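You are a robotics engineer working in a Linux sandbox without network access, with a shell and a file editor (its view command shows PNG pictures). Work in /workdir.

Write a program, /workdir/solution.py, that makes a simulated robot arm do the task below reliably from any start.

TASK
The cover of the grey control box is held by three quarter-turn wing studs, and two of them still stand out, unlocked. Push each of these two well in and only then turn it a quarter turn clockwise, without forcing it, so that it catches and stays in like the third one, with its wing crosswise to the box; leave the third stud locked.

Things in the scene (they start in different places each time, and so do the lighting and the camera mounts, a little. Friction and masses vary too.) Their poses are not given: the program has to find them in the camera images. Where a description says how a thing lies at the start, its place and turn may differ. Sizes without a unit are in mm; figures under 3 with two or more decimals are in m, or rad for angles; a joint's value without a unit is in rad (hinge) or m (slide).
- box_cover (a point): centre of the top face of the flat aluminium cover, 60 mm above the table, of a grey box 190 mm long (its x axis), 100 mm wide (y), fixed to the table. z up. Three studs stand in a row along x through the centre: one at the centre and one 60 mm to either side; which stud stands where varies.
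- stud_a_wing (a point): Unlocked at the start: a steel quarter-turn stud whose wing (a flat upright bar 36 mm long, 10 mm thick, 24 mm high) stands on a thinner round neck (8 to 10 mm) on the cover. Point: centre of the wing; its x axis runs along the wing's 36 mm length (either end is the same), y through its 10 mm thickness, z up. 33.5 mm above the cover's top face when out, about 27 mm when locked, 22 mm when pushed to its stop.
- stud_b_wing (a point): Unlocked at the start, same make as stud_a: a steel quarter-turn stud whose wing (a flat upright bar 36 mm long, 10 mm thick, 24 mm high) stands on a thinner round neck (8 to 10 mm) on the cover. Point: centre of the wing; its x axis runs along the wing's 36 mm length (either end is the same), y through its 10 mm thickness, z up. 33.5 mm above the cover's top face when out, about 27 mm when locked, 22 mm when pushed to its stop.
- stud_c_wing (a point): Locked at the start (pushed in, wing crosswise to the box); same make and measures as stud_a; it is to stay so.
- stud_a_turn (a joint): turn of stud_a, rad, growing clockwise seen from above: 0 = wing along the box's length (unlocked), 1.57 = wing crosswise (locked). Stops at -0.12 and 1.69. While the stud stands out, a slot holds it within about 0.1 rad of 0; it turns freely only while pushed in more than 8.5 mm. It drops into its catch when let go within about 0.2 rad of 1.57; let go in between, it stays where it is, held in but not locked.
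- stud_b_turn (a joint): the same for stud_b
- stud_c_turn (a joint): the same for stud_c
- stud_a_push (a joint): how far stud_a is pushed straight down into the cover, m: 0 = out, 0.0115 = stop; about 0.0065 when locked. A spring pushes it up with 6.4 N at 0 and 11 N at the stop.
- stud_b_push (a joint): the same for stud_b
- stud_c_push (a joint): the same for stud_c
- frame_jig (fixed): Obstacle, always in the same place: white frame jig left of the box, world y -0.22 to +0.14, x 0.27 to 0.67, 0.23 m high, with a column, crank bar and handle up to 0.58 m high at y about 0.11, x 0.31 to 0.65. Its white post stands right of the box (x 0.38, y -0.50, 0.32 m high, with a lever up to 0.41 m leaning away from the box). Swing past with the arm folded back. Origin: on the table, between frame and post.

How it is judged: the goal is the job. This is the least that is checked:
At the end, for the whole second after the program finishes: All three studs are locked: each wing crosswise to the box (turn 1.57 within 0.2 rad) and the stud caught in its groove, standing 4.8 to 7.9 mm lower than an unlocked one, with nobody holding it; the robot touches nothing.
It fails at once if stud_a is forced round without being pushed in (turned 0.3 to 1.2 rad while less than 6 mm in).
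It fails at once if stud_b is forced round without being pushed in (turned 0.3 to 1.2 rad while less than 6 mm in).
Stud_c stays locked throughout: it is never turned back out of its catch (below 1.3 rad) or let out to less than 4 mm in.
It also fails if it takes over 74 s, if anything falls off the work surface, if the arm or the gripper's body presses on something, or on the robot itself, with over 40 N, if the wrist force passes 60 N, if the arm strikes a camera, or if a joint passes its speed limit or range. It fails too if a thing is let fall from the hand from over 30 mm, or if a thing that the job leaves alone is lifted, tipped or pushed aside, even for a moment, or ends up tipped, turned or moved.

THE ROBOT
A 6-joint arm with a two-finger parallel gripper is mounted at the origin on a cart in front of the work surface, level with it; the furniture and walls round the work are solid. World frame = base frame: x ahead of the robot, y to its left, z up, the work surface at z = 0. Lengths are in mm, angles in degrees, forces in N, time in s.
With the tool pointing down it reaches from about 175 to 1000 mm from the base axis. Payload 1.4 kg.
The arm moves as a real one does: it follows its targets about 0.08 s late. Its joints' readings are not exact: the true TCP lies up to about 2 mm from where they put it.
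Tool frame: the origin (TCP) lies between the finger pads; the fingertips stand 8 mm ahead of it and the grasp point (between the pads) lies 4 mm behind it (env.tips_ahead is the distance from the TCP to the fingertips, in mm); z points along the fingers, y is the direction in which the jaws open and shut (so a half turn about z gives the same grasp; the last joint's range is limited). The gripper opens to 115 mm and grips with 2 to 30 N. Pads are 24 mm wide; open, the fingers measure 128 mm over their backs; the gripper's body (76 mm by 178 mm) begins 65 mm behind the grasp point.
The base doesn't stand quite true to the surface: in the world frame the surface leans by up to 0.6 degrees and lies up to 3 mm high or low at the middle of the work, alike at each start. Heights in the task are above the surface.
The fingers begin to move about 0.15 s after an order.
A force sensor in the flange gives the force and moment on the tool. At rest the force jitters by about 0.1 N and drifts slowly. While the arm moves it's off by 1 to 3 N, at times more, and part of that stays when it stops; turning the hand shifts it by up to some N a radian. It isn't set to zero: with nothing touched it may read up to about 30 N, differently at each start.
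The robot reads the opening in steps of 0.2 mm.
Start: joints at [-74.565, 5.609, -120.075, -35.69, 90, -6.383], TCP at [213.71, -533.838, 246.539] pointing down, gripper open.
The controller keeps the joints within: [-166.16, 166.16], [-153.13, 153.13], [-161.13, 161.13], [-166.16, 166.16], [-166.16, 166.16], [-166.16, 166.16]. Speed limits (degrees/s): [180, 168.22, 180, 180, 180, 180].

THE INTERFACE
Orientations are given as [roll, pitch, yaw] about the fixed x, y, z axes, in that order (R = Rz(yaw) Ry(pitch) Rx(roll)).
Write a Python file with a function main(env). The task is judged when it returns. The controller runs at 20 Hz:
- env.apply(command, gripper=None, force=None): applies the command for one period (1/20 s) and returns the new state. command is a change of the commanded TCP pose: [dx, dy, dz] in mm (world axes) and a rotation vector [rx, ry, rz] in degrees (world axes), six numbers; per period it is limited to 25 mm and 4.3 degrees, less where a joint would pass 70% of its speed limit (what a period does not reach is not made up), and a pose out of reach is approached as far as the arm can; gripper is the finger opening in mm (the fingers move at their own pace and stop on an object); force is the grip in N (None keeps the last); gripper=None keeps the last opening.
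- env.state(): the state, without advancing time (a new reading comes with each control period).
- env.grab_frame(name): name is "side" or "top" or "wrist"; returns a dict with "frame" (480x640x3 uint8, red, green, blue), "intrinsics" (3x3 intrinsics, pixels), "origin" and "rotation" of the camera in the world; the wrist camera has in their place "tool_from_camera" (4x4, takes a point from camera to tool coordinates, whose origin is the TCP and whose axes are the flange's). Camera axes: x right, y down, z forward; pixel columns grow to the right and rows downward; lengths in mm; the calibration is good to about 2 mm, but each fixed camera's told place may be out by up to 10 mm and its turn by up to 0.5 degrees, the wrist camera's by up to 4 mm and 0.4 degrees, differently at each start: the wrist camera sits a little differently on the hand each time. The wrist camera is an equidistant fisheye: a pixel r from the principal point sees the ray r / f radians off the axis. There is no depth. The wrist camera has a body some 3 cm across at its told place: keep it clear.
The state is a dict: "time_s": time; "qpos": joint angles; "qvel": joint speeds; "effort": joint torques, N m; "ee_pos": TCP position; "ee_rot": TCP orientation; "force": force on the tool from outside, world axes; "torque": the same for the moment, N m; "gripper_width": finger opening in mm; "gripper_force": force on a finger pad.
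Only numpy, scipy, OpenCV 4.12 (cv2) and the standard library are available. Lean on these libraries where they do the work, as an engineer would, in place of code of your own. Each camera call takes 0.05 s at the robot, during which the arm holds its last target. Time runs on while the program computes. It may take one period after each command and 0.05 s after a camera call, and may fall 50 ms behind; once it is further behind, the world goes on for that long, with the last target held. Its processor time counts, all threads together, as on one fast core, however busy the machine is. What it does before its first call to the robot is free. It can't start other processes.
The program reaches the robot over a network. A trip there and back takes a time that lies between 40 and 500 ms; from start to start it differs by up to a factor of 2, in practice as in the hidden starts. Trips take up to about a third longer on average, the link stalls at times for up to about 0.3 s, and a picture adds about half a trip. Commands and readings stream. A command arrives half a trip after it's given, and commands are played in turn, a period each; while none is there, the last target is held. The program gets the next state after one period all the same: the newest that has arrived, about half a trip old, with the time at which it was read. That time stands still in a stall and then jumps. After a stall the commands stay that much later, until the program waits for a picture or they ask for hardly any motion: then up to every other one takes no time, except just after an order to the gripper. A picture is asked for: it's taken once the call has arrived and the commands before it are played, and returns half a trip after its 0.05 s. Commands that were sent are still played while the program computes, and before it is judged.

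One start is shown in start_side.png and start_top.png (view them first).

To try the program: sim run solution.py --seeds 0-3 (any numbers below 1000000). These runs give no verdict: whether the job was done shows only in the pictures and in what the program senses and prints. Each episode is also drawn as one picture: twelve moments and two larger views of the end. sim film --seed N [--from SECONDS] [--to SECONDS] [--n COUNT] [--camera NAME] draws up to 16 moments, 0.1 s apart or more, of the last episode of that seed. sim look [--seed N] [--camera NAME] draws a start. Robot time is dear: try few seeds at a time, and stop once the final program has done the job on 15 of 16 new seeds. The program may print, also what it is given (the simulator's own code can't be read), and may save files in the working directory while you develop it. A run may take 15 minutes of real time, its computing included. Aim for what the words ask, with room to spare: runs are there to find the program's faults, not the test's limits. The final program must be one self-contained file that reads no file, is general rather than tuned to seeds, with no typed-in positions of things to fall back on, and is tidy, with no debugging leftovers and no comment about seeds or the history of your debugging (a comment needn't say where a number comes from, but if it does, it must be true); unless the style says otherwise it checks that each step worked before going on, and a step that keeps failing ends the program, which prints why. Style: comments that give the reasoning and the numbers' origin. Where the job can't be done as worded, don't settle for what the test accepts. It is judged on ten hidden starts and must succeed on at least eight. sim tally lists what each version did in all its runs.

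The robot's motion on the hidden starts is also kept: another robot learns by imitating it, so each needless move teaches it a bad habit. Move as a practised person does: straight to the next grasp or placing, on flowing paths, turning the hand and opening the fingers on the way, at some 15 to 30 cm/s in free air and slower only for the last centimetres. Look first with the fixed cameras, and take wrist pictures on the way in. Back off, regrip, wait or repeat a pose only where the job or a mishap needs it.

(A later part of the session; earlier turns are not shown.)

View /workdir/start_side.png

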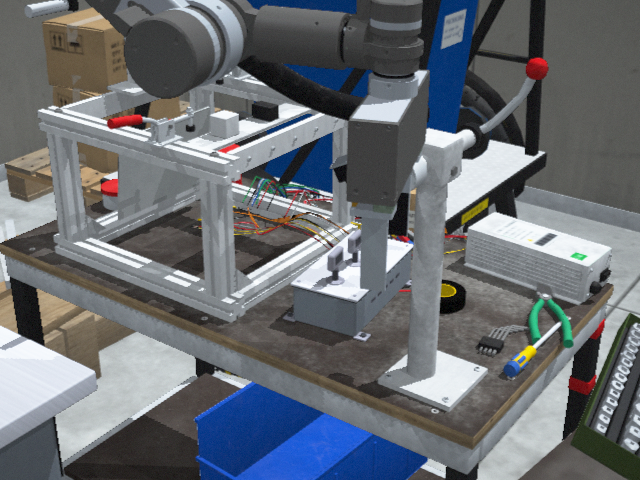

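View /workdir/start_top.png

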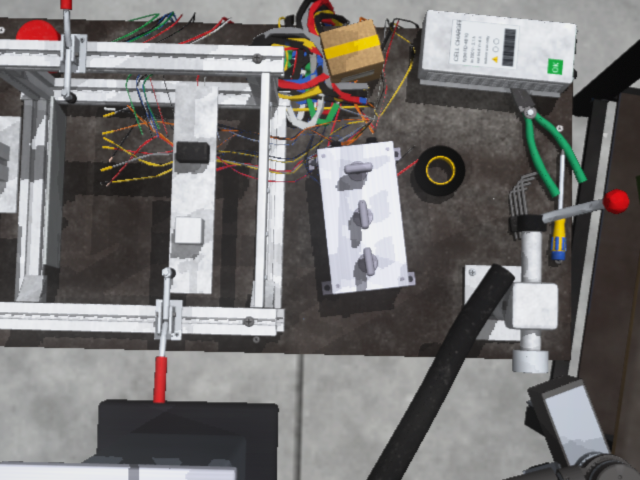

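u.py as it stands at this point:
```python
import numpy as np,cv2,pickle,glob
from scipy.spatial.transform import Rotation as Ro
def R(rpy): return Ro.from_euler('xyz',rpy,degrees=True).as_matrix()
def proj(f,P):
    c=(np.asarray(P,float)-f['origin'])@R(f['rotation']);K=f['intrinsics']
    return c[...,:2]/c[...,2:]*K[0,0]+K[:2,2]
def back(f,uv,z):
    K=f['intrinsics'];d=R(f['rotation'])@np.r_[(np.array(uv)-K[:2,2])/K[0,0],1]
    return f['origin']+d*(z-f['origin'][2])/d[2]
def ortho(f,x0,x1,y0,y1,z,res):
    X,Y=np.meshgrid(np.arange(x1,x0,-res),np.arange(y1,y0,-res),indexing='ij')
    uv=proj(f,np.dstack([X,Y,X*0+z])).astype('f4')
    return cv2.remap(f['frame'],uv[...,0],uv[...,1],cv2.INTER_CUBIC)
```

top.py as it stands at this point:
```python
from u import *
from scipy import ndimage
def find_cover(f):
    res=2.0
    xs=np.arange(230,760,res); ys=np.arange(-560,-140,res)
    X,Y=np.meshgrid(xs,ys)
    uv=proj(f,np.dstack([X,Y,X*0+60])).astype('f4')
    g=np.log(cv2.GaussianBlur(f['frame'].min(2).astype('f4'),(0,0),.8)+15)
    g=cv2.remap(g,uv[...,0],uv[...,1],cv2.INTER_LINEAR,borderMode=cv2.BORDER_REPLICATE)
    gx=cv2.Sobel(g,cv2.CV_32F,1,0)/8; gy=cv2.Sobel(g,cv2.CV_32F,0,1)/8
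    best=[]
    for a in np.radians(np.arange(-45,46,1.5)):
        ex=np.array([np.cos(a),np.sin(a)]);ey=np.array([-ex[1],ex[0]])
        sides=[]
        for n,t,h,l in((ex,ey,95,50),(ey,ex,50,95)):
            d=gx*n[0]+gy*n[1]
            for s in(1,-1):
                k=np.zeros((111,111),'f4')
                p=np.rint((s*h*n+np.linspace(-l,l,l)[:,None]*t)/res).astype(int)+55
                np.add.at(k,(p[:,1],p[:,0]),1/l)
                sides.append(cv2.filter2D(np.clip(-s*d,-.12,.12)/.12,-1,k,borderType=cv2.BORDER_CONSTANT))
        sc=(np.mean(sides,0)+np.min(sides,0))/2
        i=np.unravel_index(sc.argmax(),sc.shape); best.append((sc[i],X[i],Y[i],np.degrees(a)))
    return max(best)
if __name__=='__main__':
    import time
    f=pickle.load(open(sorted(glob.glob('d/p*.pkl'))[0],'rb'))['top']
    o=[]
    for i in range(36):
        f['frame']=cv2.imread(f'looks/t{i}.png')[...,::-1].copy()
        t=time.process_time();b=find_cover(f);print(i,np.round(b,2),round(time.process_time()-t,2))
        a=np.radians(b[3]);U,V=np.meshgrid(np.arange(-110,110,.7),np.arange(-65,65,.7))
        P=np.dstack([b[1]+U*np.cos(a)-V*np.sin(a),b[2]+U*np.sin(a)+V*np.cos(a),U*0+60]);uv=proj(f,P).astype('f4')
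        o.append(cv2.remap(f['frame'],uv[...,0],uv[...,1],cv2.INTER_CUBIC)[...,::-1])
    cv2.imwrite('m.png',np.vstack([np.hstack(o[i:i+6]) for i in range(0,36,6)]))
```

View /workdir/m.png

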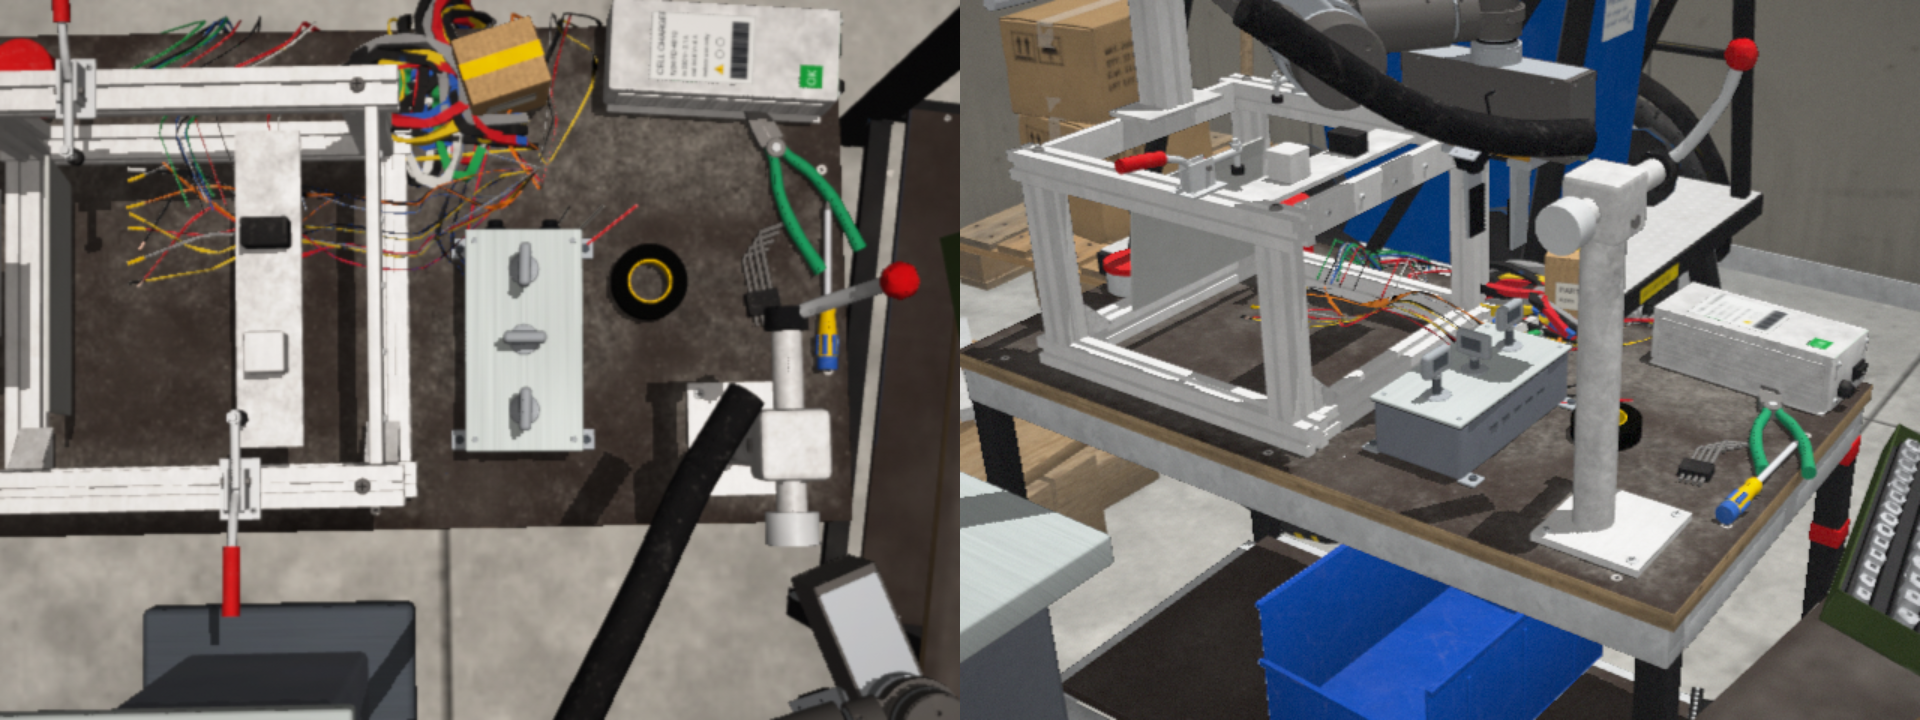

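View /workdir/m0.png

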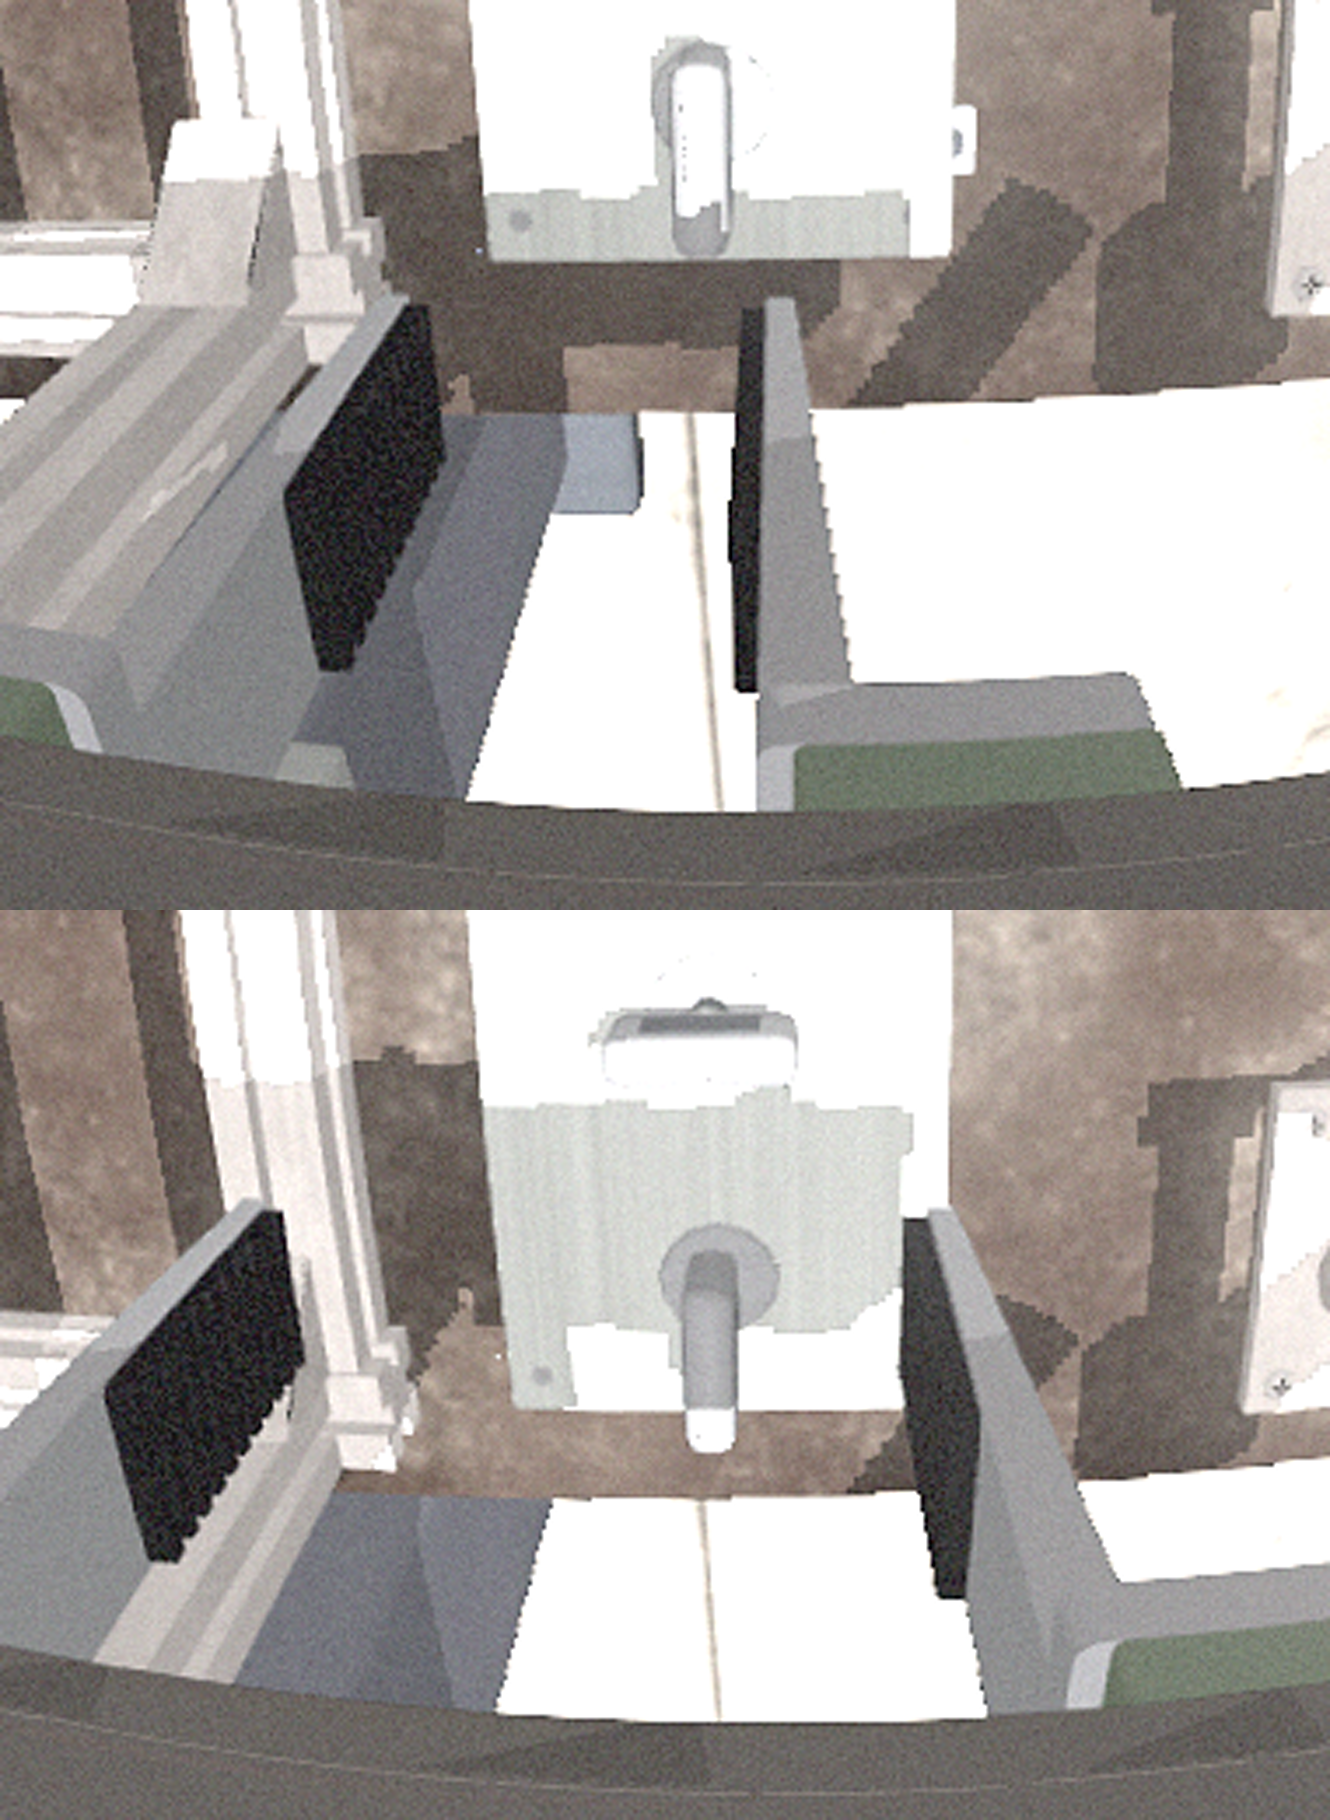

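```bash
cd /workdir; cat > ba.py <<'E'
from u import *
from scipy.optimize import least_squares
from scipy import ndimage
np.set_printoptions(precision=2,suppress=True,linewidth=200)
def T(r,t):
    M=np.eye(4);M[:3,:3]=r;M[:3,3]=t;return M
def D(v): return T(Ro.from_rotvec(v[3:6],degrees=True).as_matrix(),v[:3])
def tf(M,P): return P@M[:3,:3].T+M[:3,3]
def fish(K,c):
    r=np.hypot(c[...,0],c[...,1]);return c[...,:2]*(K[0,0]*np.arctan2(r,c[...,2])/r)[...,None]+K[:2,2]
def hand(f): return T(R(f['s']['ee_rot']),f['s']['ee_pos'])
def cam(f,v):
    C=f['tool_from_camera'].copy();C[:3,3]+=v[:3];C[:3,:3]=Ro.from_rotvec(v[3:6],degrees=True).as_matrix()@C[:3,:3];return C
def outline(L,W,n=40):
    t=np.linspace(-.95,.95,n);o=np.ones(n);z=0*o
    P=np.vstack([np.c_[L*o,W*t,z],np.c_[-L*o,W*t,z],np.c_[L*t,W*o,z],np.c_[L*t,-W*o,z]])
    Tn=np.vstack([np.c_[z,o,z],np.c_[z,-o,z],np.c_[-o,z,z],np.c_[o,z,z]])
    return P,Tn
def edges(g,uv,n,reach,sign):
    s=np.arange(-reach-1,reach+1.01,.25)
    q=uv[:,None]+s[None,:,None]*n[:,None];t=n[:,::-1]*[1,-1]
    pr=np.mean([ndimage.map_coordinates(g,[q[...,1]+k*t[:,1:],q[...,0]+k*t[:,:1]],order=1,mode='nearest') for k in(-1,0,1)],0)
    d=sign*ndimage.gaussian_filter1d(pr,3,axis=1,order=1)*4
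    i=d[:,4:-4].argmax(1)+4;k=np.arange(len(i));a,b,c=d[k,i-1],d[k,i],d[k,i+1]
    off=s[i]+.25*np.clip((a-c)/(2*(a-2*b+c)-1e-9),-1,1)
    return uv+off[:,None]*n,b
def solve(d,free=False):
    x=np.r_[np.zeros(6),d['box'][0],d['box'][1],60,0,0,d['box'][2],95,50,0,0,0]
    pics=d['pics'][1:]
    def pr(f,x,P):
        K=f['intrinsics'].copy();K[0,0]+=x[14];K[:2,2]+=x[15:17]
        return fish(K,tf(np.linalg.inv(hand(f)@cam(f,x))@D(x[6:12]),P))
    for reach in(12,6,3,2):
        ob=[]
        for f in pics:
            P,Tn=outline(*x[12:14]);uv=pr(f,x,P);t=pr(f,x,P+Tn)-uv;t/=np.linalg.norm(t,axis=1)[:,None];n=np.c_[-t[:,1],t[:,0]]
            e,b=edges(f['frame'].mean(2),uv,n,reach,-1);ok=(b>6)&(uv[:,1]<280)&(uv[:,1]>4);ob.append((e,n,ok))
        def res(x):
            P,_=outline(*x[12:14])
            return np.concatenate([((pr(f,x,P)-e)*n).sum(1)[ok] for f,(e,n,ok) in zip(pics,ob)]+[x[:3]/10,x[3:6]/1,x[14:17]*(.01 if free else 100)])
        r=least_squares(res,x,loss='soft_l1',f_scale=.3);x=r.x
    print(x,np.median(abs(r.fun)))
    return x
if __name__=='__main__':
  for p in sorted(glob.glob('d/h*.pkl')):
    d=pickle.load(open(p,'rb'));solve(d,True);x=solve(d);np.save(p[:-4]+'.npy',x)
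  d=pickle.load(open('d/h460_302.pkl','rb'))
  def ray(f,uv):
    K=f['intrinsics'];return f['origin'],R(f['rotation'])@np.r_[(np.array(uv)/1.5-K[:2,2])/K[0,0],1]
  for nm,a,b in [('hose tip',(747,395),(1590-960,137)),('post knob',(792,530),(1565-960,225)),('ball',(898,281),(1741-960,53)),('frame corner',(404,498),(1305-960,222)),('post top',(797,444),(1606-960,170))]:
    (o1,d1),(o2,d2)=ray(d['top'],a),ray(d['side'],b);t=np.linalg.lstsq(np.c_[d1,-d2],o2-o1)[0];print(nm,o1+t[0]*d1,o2+t[1]*d2)
E
python3 ba.py
```

```text
[   2.01    3.7     0.21   -0.15    0.26    0.3   468.4  -313.25   57.02   -0.43    0.5    -0.84   94.62   49.67    0.85   -0.75   -0.5 ] 0.12484214474547185
[   1.94    3.69    0.15   -0.27    0.17    0.28  468.4  -313.25   57.69   -0.43    0.49   -0.85   94.64   49.68    0.     -0.     -0.  ] 0.12370940500694999
[  -0.07   -0.34    0.05    0.36   -1.35    0.1   497.08 -315.44   56.62   -0.88    0.49    1.18   96.18   47.47   16.02   -2.21   14.1 ] 0.14731169254789694
[  -1.61   -0.05    0.23    0.1     0.47    0.04  496.77 -315.45   67.44   -0.18    0.05    1.15   96.82   47.63    0.     -0.      0.  ] 0.25621520817364196
hose tip [ 404.98 -448.    316.25] [ 415.48 -465.31  319.36]
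post knob [ 310.28 -482.41  284.04] [ 320.54 -498.7   286.52]
ball [ 475.98 -538.14  376.66] [ 484.02 -554.22  381.69]
frame corner [ 335.32 -207.32  221.47] [ 352.58 -228.58  219.63]
post top [ 370.74 -483.17  306.93] [ 380.06 -498.72  309.91]
```

View /workdir/m1.png

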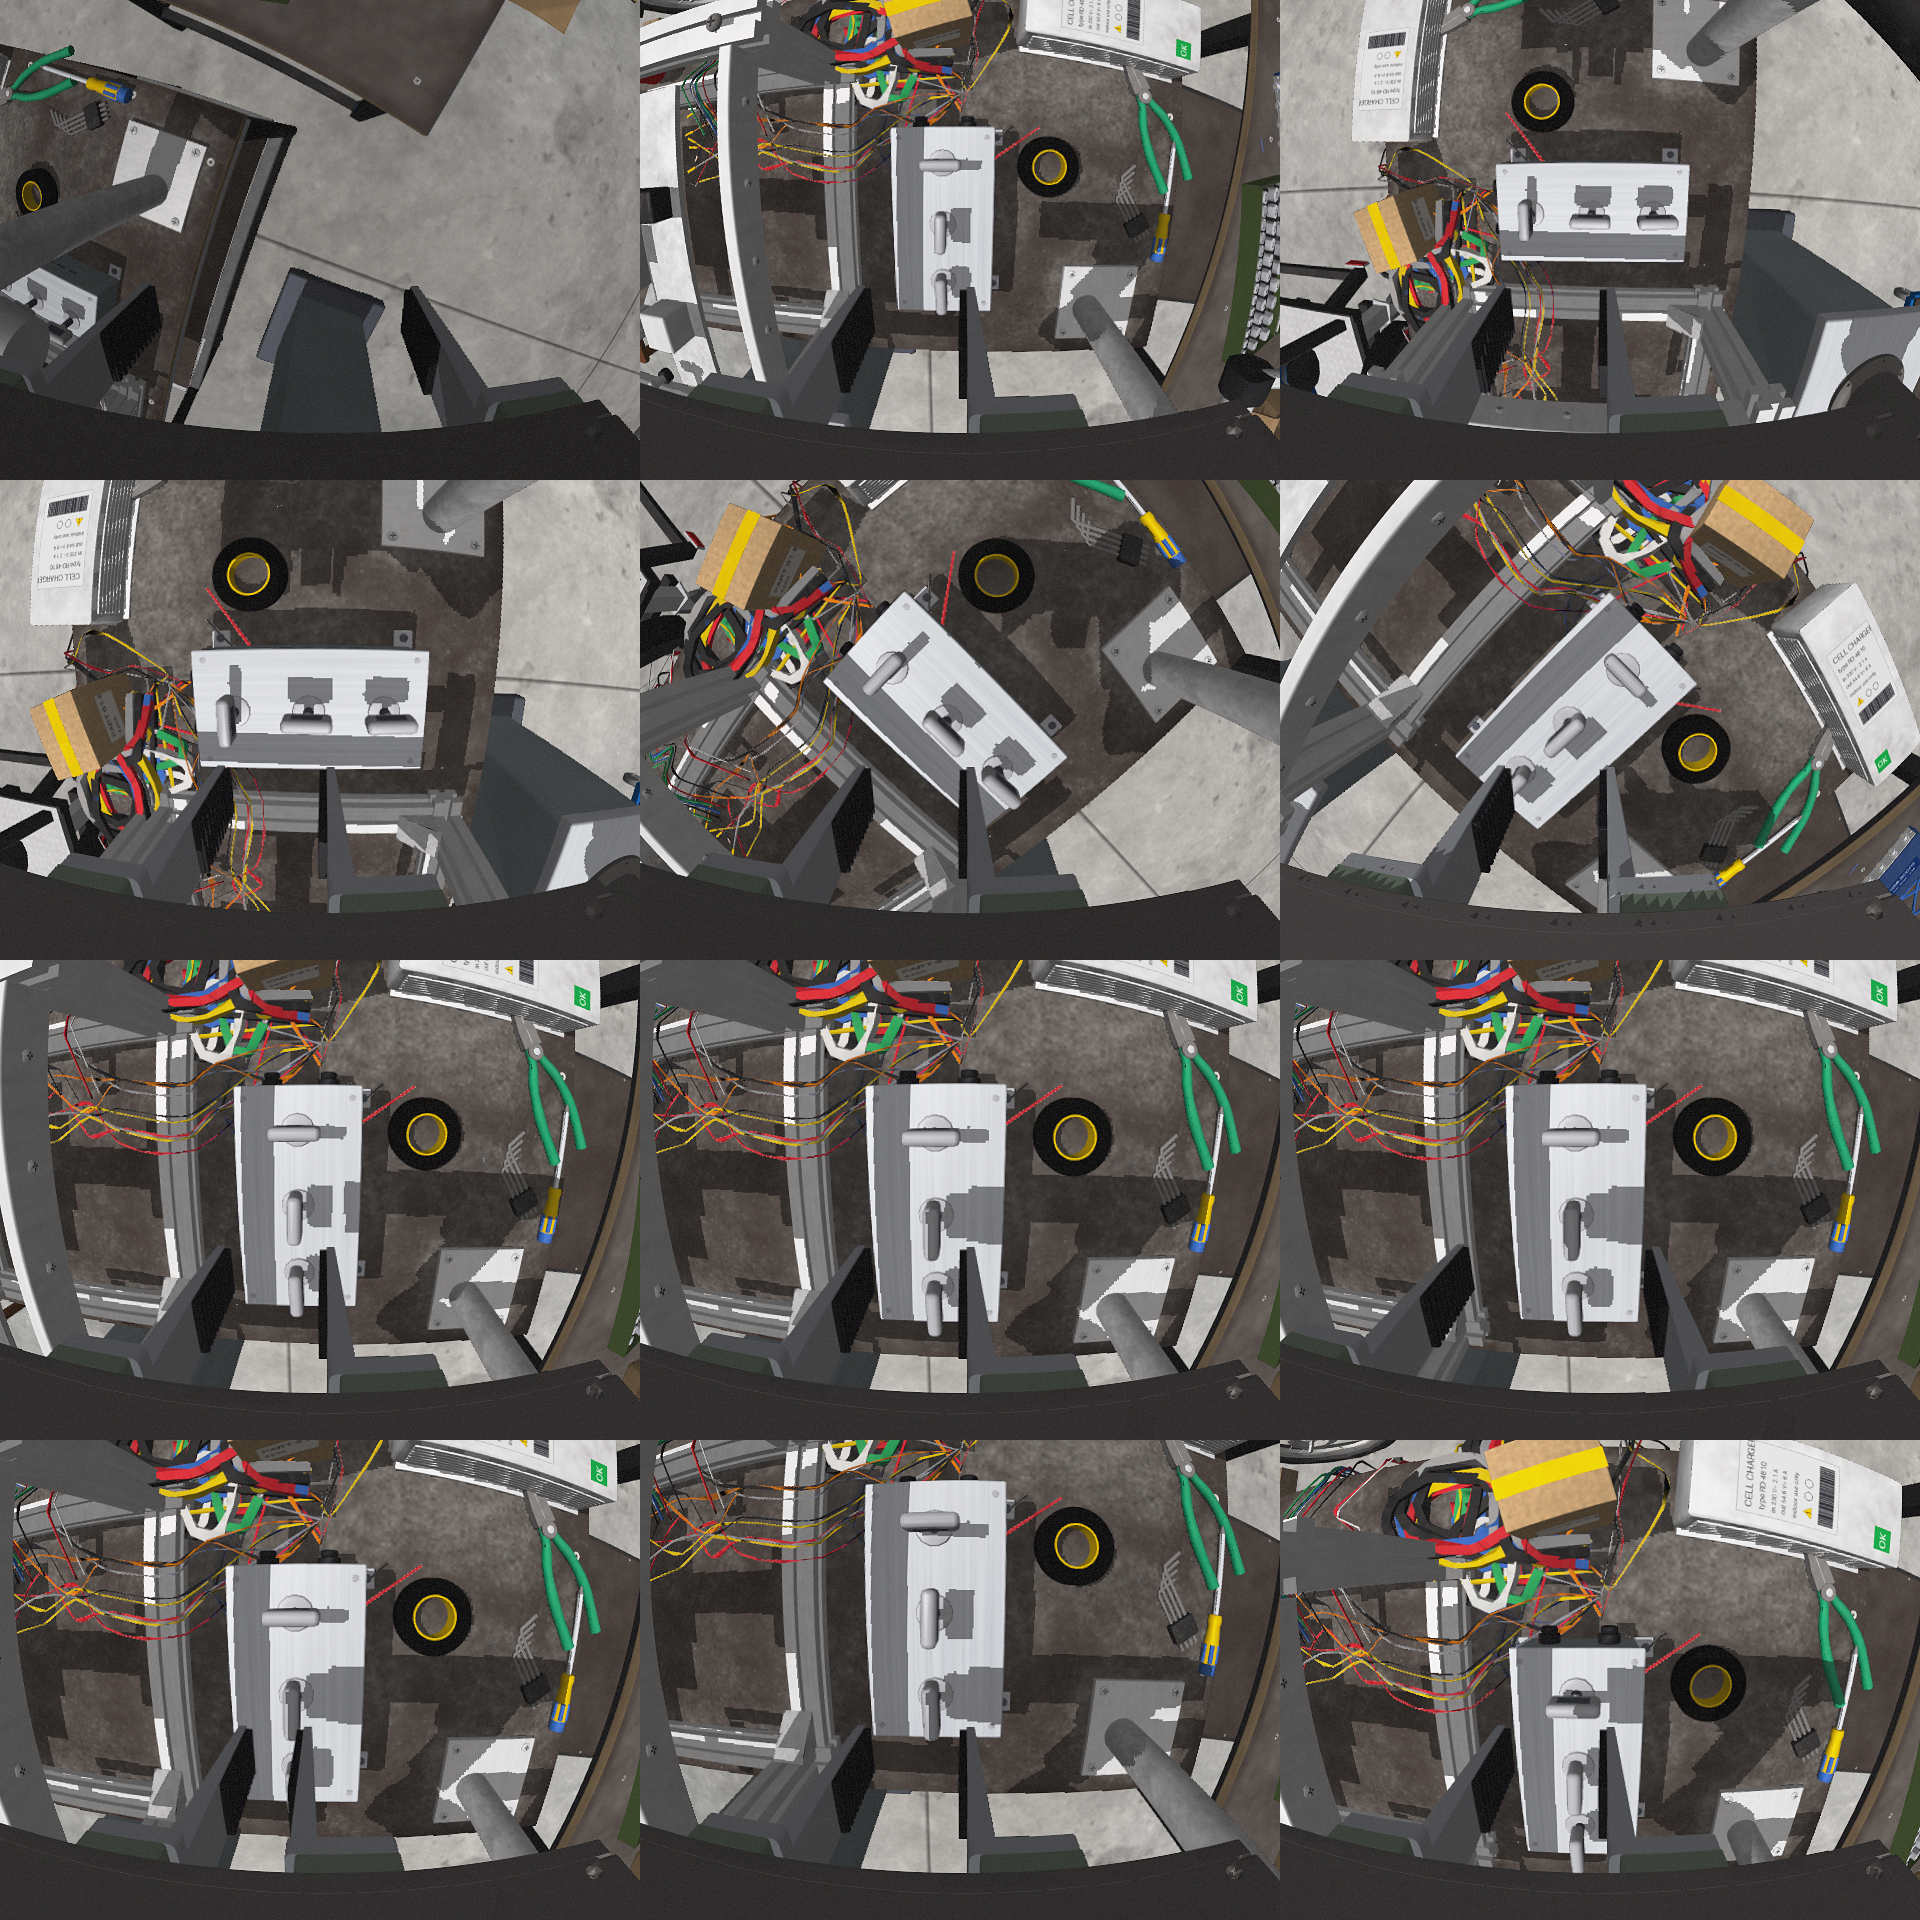

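```bash
cd /workdir; sed -i 's/def solve(d,free=False):/def solve(d,free=False):\n    x0=d.get("x0")/; s/for reach in(12,6,3,2):/for reach in(12,6,3,3,2):/; s/e,b=edges(f\[.frame.\].mean(2),uv,n,reach,-1);ok=(b>6)/e,b=edges(f["frame"].mean(2) if reach<4 else 60*np.log(f["frame"].mean(2)+10),uv,n,reach,-1);ok=(b>6)/' ba.py; python3 ba.py | head -4
cat > cl.py <<'E'
from top import *
d=pickle.load(open('d/h460_302.pkl','rb'));f=dict(d['top'])
ref=cv2.cvtColor(f['frame'],cv2.COLOR_RGB2GRAY)
# relative position of studs w.r.t. the near/far top rail screws
T1=ref[308:338,225:270];T2=ref[42:72,220:262]
def loc(g,T): 
    r=cv2.matchTemplate(g,T,cv2.TM_CCOEFF_NORMED);_,m,_,l=cv2.minMaxLoc(r);return np.array(l,float),m
sift=cv2.SIFT_create(contrastThreshold=.01)
m=np.zeros_like(ref);m[20:350,290:600]=255;m[355:,170:370]=0
k0,d0=sift.detectAndCompute(ref,m)
for i in range(36):
    im=cv2.imread(f'looks/t{i}.png');g=cv2.cvtColor(im,cv2.COLOR_BGR2GRAY)
    k,dd=sift.detectAndCompute(g,None);ms=[a for a,b in cv2.BFMatcher().knnMatch(dd,d0,2) if a.distance<.75*b.distance]
    A,inl=cv2.estimateAffinePartial2D(np.float32([k[a.queryIdx].pt for a in ms]),np.float32([k0[a.trainIdx].pt for a in ms]),ransacReprojThreshold=1.5)
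    f['frame']=cv2.warpAffine(im,A,(640,480))[...,::-1].copy();s,x,y,a=find_cover(f);x+=8;y-=11
    print(i,inl.sum(),round(s,2),x,y,round(a,1),'max stud y',round(y+60*abs(np.sin(np.radians(a)))),'min',round(y-60*abs(np.sin(np.radians(a)))))
E
python3 cl.py
python3 -c "
from ba import *
d=pickle.load(open('d/h460_302.pkl','rb'));x=np.load('d/h460_302.npy')
o=[]
for k in (1,6):
  f=d['pics'][k];M=np.linalg.inv(hand(f)@cam(f,x));im=cv2.resize(f['frame'][...,::-1],None,fx=1.5,fy=1.5)
  for y,c in((-220,(0,0,255)),(-200,(0,255,0)),(-180,(255,0,0))):
    for z in(225,):
      P=np.c_[np.arange(340,680,10),np.full(34,y),np.full(34,z)];uv=fish(f['intrinsics'],tf(M,P))*1.5+.25
      for p in uv: cv2.circle(im,tuple(np.rint(p).astype(int)),2,c,-1)
  o.append(im)
cv2.imwrite('m.png',np.hstack(o))"
```

View /workdir/m.png

```text
[   2.01    3.7     0.21   -0.15    0.26    0.3   468.4  -313.25   57.02   -0.43    0.5    -0.84   94.62   49.67    0.85   -0.75   -0.5 ] 0.12507428237981866
[   1.94    3.69    0.14   -0.27    0.17    0.28  468.4  -313.25   57.69   -0.43    0.49   -0.85   94.64   49.68    0.     -0.     -0.  ] 0.12391821245505061
[   3.6     0.79    0.27    0.28   -0.36    0.1   497.18 -315.68   55.65   -0.72    0.64    1.18  101.72   49.96   -0.75   -1.8     2.88] 0.11035395495473918
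[   3.63    0.8     0.33    0.01    0.08    0.07  497.16 -315.67   55.6    -0.78    0.57    1.16  101.53   49.87   -0.     -0.      0.  ] 0.11611412523460979
0 295 0.99 488.0 -317.0 7.5 max stud y -309 min -325
1 1268 1.0 468.0 -313.0 -1.5 max stud y -311 min -315
2 296 0.98 492.0 -315.0 1.5 max stud y -313 min -317
3 417 0.98 484.0 -343.0 -6.0 max stud y -337 min -349
4 420 0.95 442.0 -333.0 18.0 max stud y -314 min -352
5 348 0.98 486.0 -313.0 3.0 max stud y -310 min -316
6 361 0.96 482.0 -315.0 -15.0 max stud y -299 min -331
7 372 0.99 498.0 -319.0 9.0 max stud y -310 min -328
8 290 0.94 514.0 -347.0 25.5 max stud y -321 min -373
9 390 0.97 442.0 -325.0 12.0 max stud y -313 min -337
10 455 0.98 484.0 -317.0 4.5 max stud y -312 min -322
11 215 1.0 526.0 -327.0 -4.5 max stud y -322 min -332
12 327 0.96 536.0 -349.0 -34.5 max stud y -315 min -383
13 361 0.99 530.0 -325.0 -16.5 max stud y -308 min -342
14 347 0.94 502.0 -327.0 12.0 max stud y -315 min -339
15 302 0.96 520.0 -331.0 -4.5 max stud y -326 min -336
16 353 0.97 518.0 -341.0 9.0 max stud y -332 min -350
17 441 0.99 432.0 -323.0 7.5 max stud y -315 min -331
18 320 0.97 504.0 -349.0 -6.0 max stud y -343 min -355
19 341 0.96 498.0 -361.0 -1.5 max stud y -359 min -363
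20 353 0.94 458.0 -327.0 16.5 max stud y -310 min -344
21 417 1.0 442.0 -327.0 6.0 max stud y -321 min -333
22 334 0.95 494.0 -337.0 28.5 max stud y -308 min -366
23 152 1.0 498.0 -323.0 -10.5 max stud y -312 min -334
24 369 0.96 470.0 -349.0 -3.0 max stud y -346 min -352
25 162 0.98 538.0 -369.0 6.0 max stud y -363 min -375
26 372 0.97 486.0 -337.0 -1.5 max stud y -335 min -339
27 396 0.98 492.0 -327.0 0.0 max stud y -327 min -327
28 470 0.99 472.0 -315.0 4.5 max stud y -310 min -320
29 383 0.99 534.0 -331.0 -21.0 max stud y -309 min -353
30 401 0.95 476.0 -327.0 -4.5 max stud y -322 min -332
31 311 0.98 526.0 -339.0 3.0 max stud y -336 min -342
32 385 0.99 474.0 -329.0 7.5 max stud y -321 min -337
33 330 0.98 484.0 -307.0 1.5 max stud y -305 min -309
34 425 1.0 454.0 -331.0 1.5 max stud y -329 min -333
35 277 0.99 528.0 -341.0 27.0 max stud y -314 min -368
```

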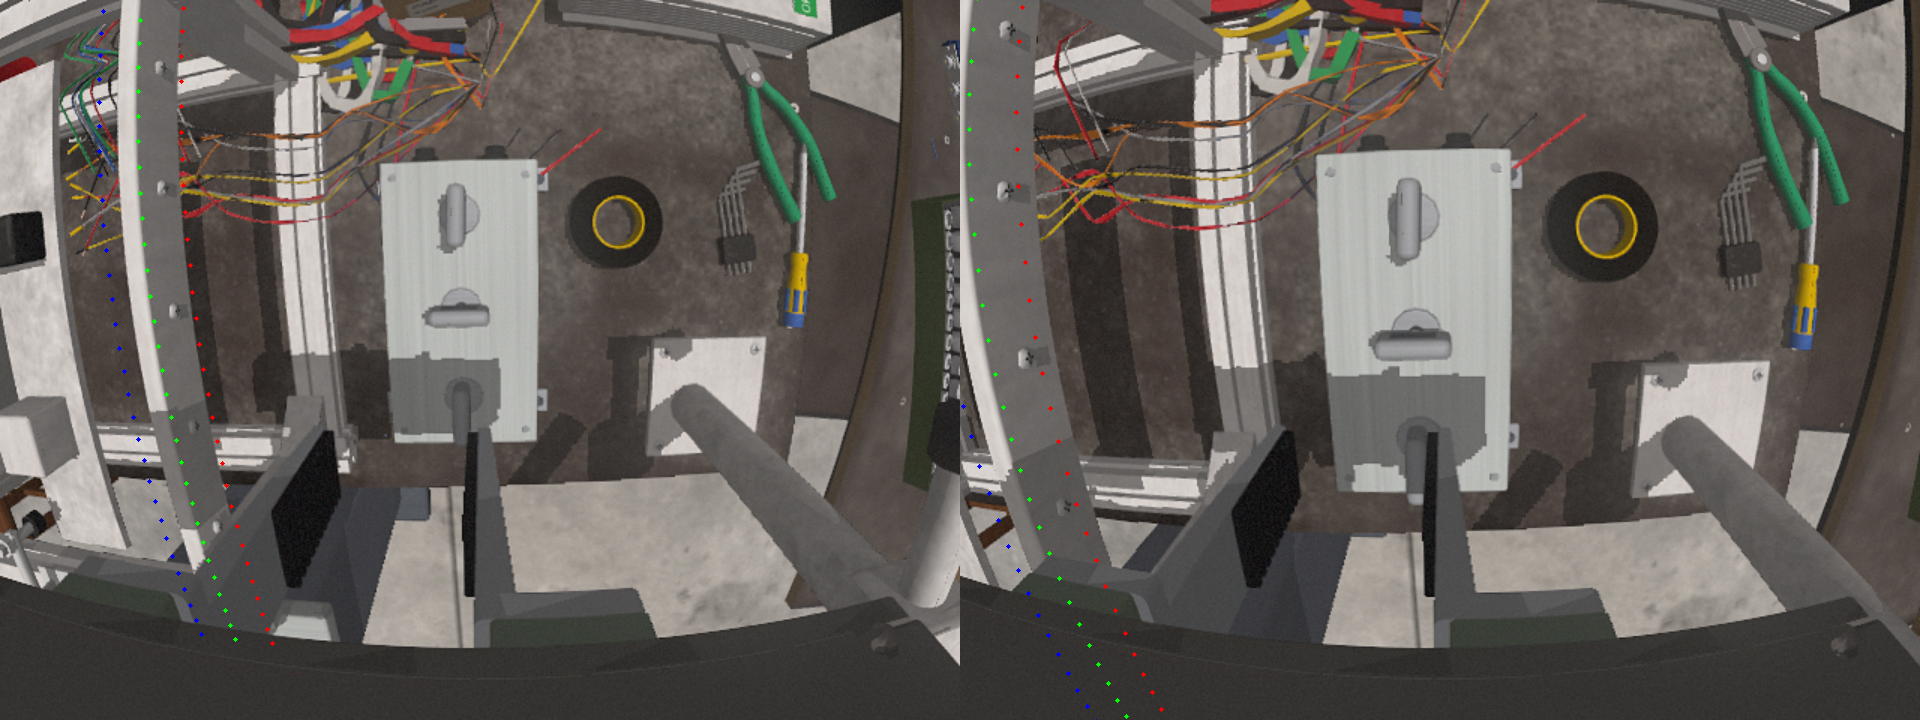

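```bash
cd /workdir; python3 - <<'E'
s=open('ba.py').read()
s=s.replace("60,0,0,d['box'][2],95,50,0,0,0]","57.5,-.4,.5,d['box'][2],94.65,49.7,0,0,0]\n    if x0 is not None: x[:2]=x0[:2];x[6:8]=x0[6:8]")
s=s.replace("for reach in(12,6,3,3,2):","for reach in(4,3,3,2,2):").replace("d=pickle.load(open(p,'rb'));solve(d,True)","d=pickle.load(open(p,'rb'));d['x0']=np.load(p[:-4]+'.npy');solve(d,True)")
open('ba.py','w').write(s)
E
python3 ba.py | head -4
cat > pad.py <<'E'
from ba import *
import itertools
def padpts(g,w,C,K,hull=None):
    a,t,z0,z1,gap,x0=g;out=[];H=[]
    for k,s in enumerate((-1,1)):
        c=np.array(list(itertools.product((x0-a,x0+a),(s*(w/2+gap),s*(w/2+gap+t)),(z0,z1))))
        h=hull[k] if hull else cv2.convexHull(fish(K,tf(np.linalg.inv(C),c)).astype('f4'),returnPoints=False).ravel()
        H.append(h)
        for i,j in zip(h,np.roll(h,-1)):
            n=1 if abs(i-j)==2 else 8
            for u in (np.arange(n)+1)/(n+1): out.append((c[i]+u*(c[j]-c[i]),c[j]-c[i]))
    o=np.array(out);return o[:,0],o[:,1],H
ps=sorted(glob.glob('d/h*.pkl'));ds=[pickle.load(open(p,'rb')) for p in ps];xs=[np.load(p[:-4]+'.npy') for p in ps]
y=np.r_[12,2.5,-30,7,0,0,np.zeros(len(ps))]
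def C_(f,k,y):
    v=xs[k][:6].copy();v[2]=y[6+k];return cam(f,v)
for reach in(10,7,4,3,2,2):
    ob=[]
    for k,d in enumerate(ds):
        for f in d['pics']:
            C=C_(f,k,y);K=f['intrinsics'];P,Tn,H=padpts(y[:6],f['s']['gripper_width'],C,K);Ci=np.linalg.inv(C)
            uv=fish(K,tf(Ci,P));t=fish(K,tf(Ci,P+.01*Tn))-uv;t/=np.linalg.norm(t,axis=1)[:,None];n=np.c_[t[:,1],-t[:,0]]
            e,b=edges(np.minimum(f['frame'].mean(2),45),uv,n,reach,1);ob.append((k,f,H,e,n,b>3))
    def res(y):
        return np.concatenate([((fish(f['intrinsics'],tf(np.linalg.inv(C_(f,k,y)),padpts(y[:6],f['s']['gripper_width'],C_(f,k,y),None,H)[0]))-e)*n).sum(1)[ok] for k,f,H,e,n,ok in ob]+[y[6:]/10])
    r=least_squares(res,y,loss='soft_l1',f_scale=.3);y=r.x;print(y,np.median(abs(r.fun)))
o=[]
for i in(0,10,8,12,22,20):
    k,f,H,e,n,ok=ob[i];im=cv2.resize(cv2.convertScaleAbs(f['frame'][270:410,70:470,::-1],alpha=3),None,fx=4,fy=4,interpolation=cv2.INTER_CUBIC)
    uv=fish(f['intrinsics'],tf(np.linalg.inv(C_(f,k,y)),padpts(y[:6],f['s']['gripper_width'],C_(f,k,y),None,H)[0]))
    for p,q in zip(uv,e):
        cv2.circle(im,tuple(np.rint((p-[70,270])*4+1.5).astype(int)),2,(0,0,255),-1);cv2.circle(im,tuple(np.rint((q-[70,270])*4+1.5).astype(int)),1,(0,255,0),-1)
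    o.append(im)
cv2.imwrite('m.png',np.vstack([o[0],o[1],o[3],o[4]]))
print([np.percentile(d['pics'][10]['frame'].mean(2)[335:345,200:212],[5,50,95]) for d in ds])
E
python3 pad.py
```

View /workdir/m.png

```text
[   2.01    3.7     0.2    -0.15    0.26    0.3   468.4  -313.25   57.02   -0.43    0.5    -0.84   94.62   49.67    0.85   -0.75   -0.5 ] 0.12491134112137608
[   1.94    3.69    0.14   -0.27    0.17    0.28  468.4  -313.25   57.7    -0.43    0.49   -0.85   94.64   49.68    0.     -0.     -0.  ] 0.12405586209183547
[   4.32    1.04    0.33    0.29    0.28    0.13  513.   -315.48   55.44   -0.69    0.54    1.16   80.94   50.45   -3.98   -1.96   -2.05] 0.12513035780069187
[   4.39    1.09    0.41    0.01    0.05    0.08  512.86 -315.48   53.42   -0.9     0.59    1.17   80.71   50.24   -0.     -0.      0.  ] 0.13009621876285857
[ 10.63   2.77 -34.99   4.77  -0.36   1.11   0.58  -0.58] 0.5465022638698575
[ 10.69   2.76 -40.89   4.91  -0.33   1.01   0.88  -0.87] 0.4386672721297217
[ 10.69   2.75 -41.38   4.88  -0.33   1.03   0.89  -0.89] 0.3890984723732036
[ 10.68   2.75 -41.4    4.88  -0.33   1.04   0.89  -0.89] 0.3912034195135972
[ 10.68   2.75 -41.4    4.89  -0.33   1.04   0.88  -0.88] 0.386855426714916
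[ 10.68   2.75 -41.4    4.89  -0.33   1.04   0.88  -0.88] 0.3867279614787277
[array([ 9.65, 17.83, 25.35]), array([ 9.98, 19.83, 27.03])]
```

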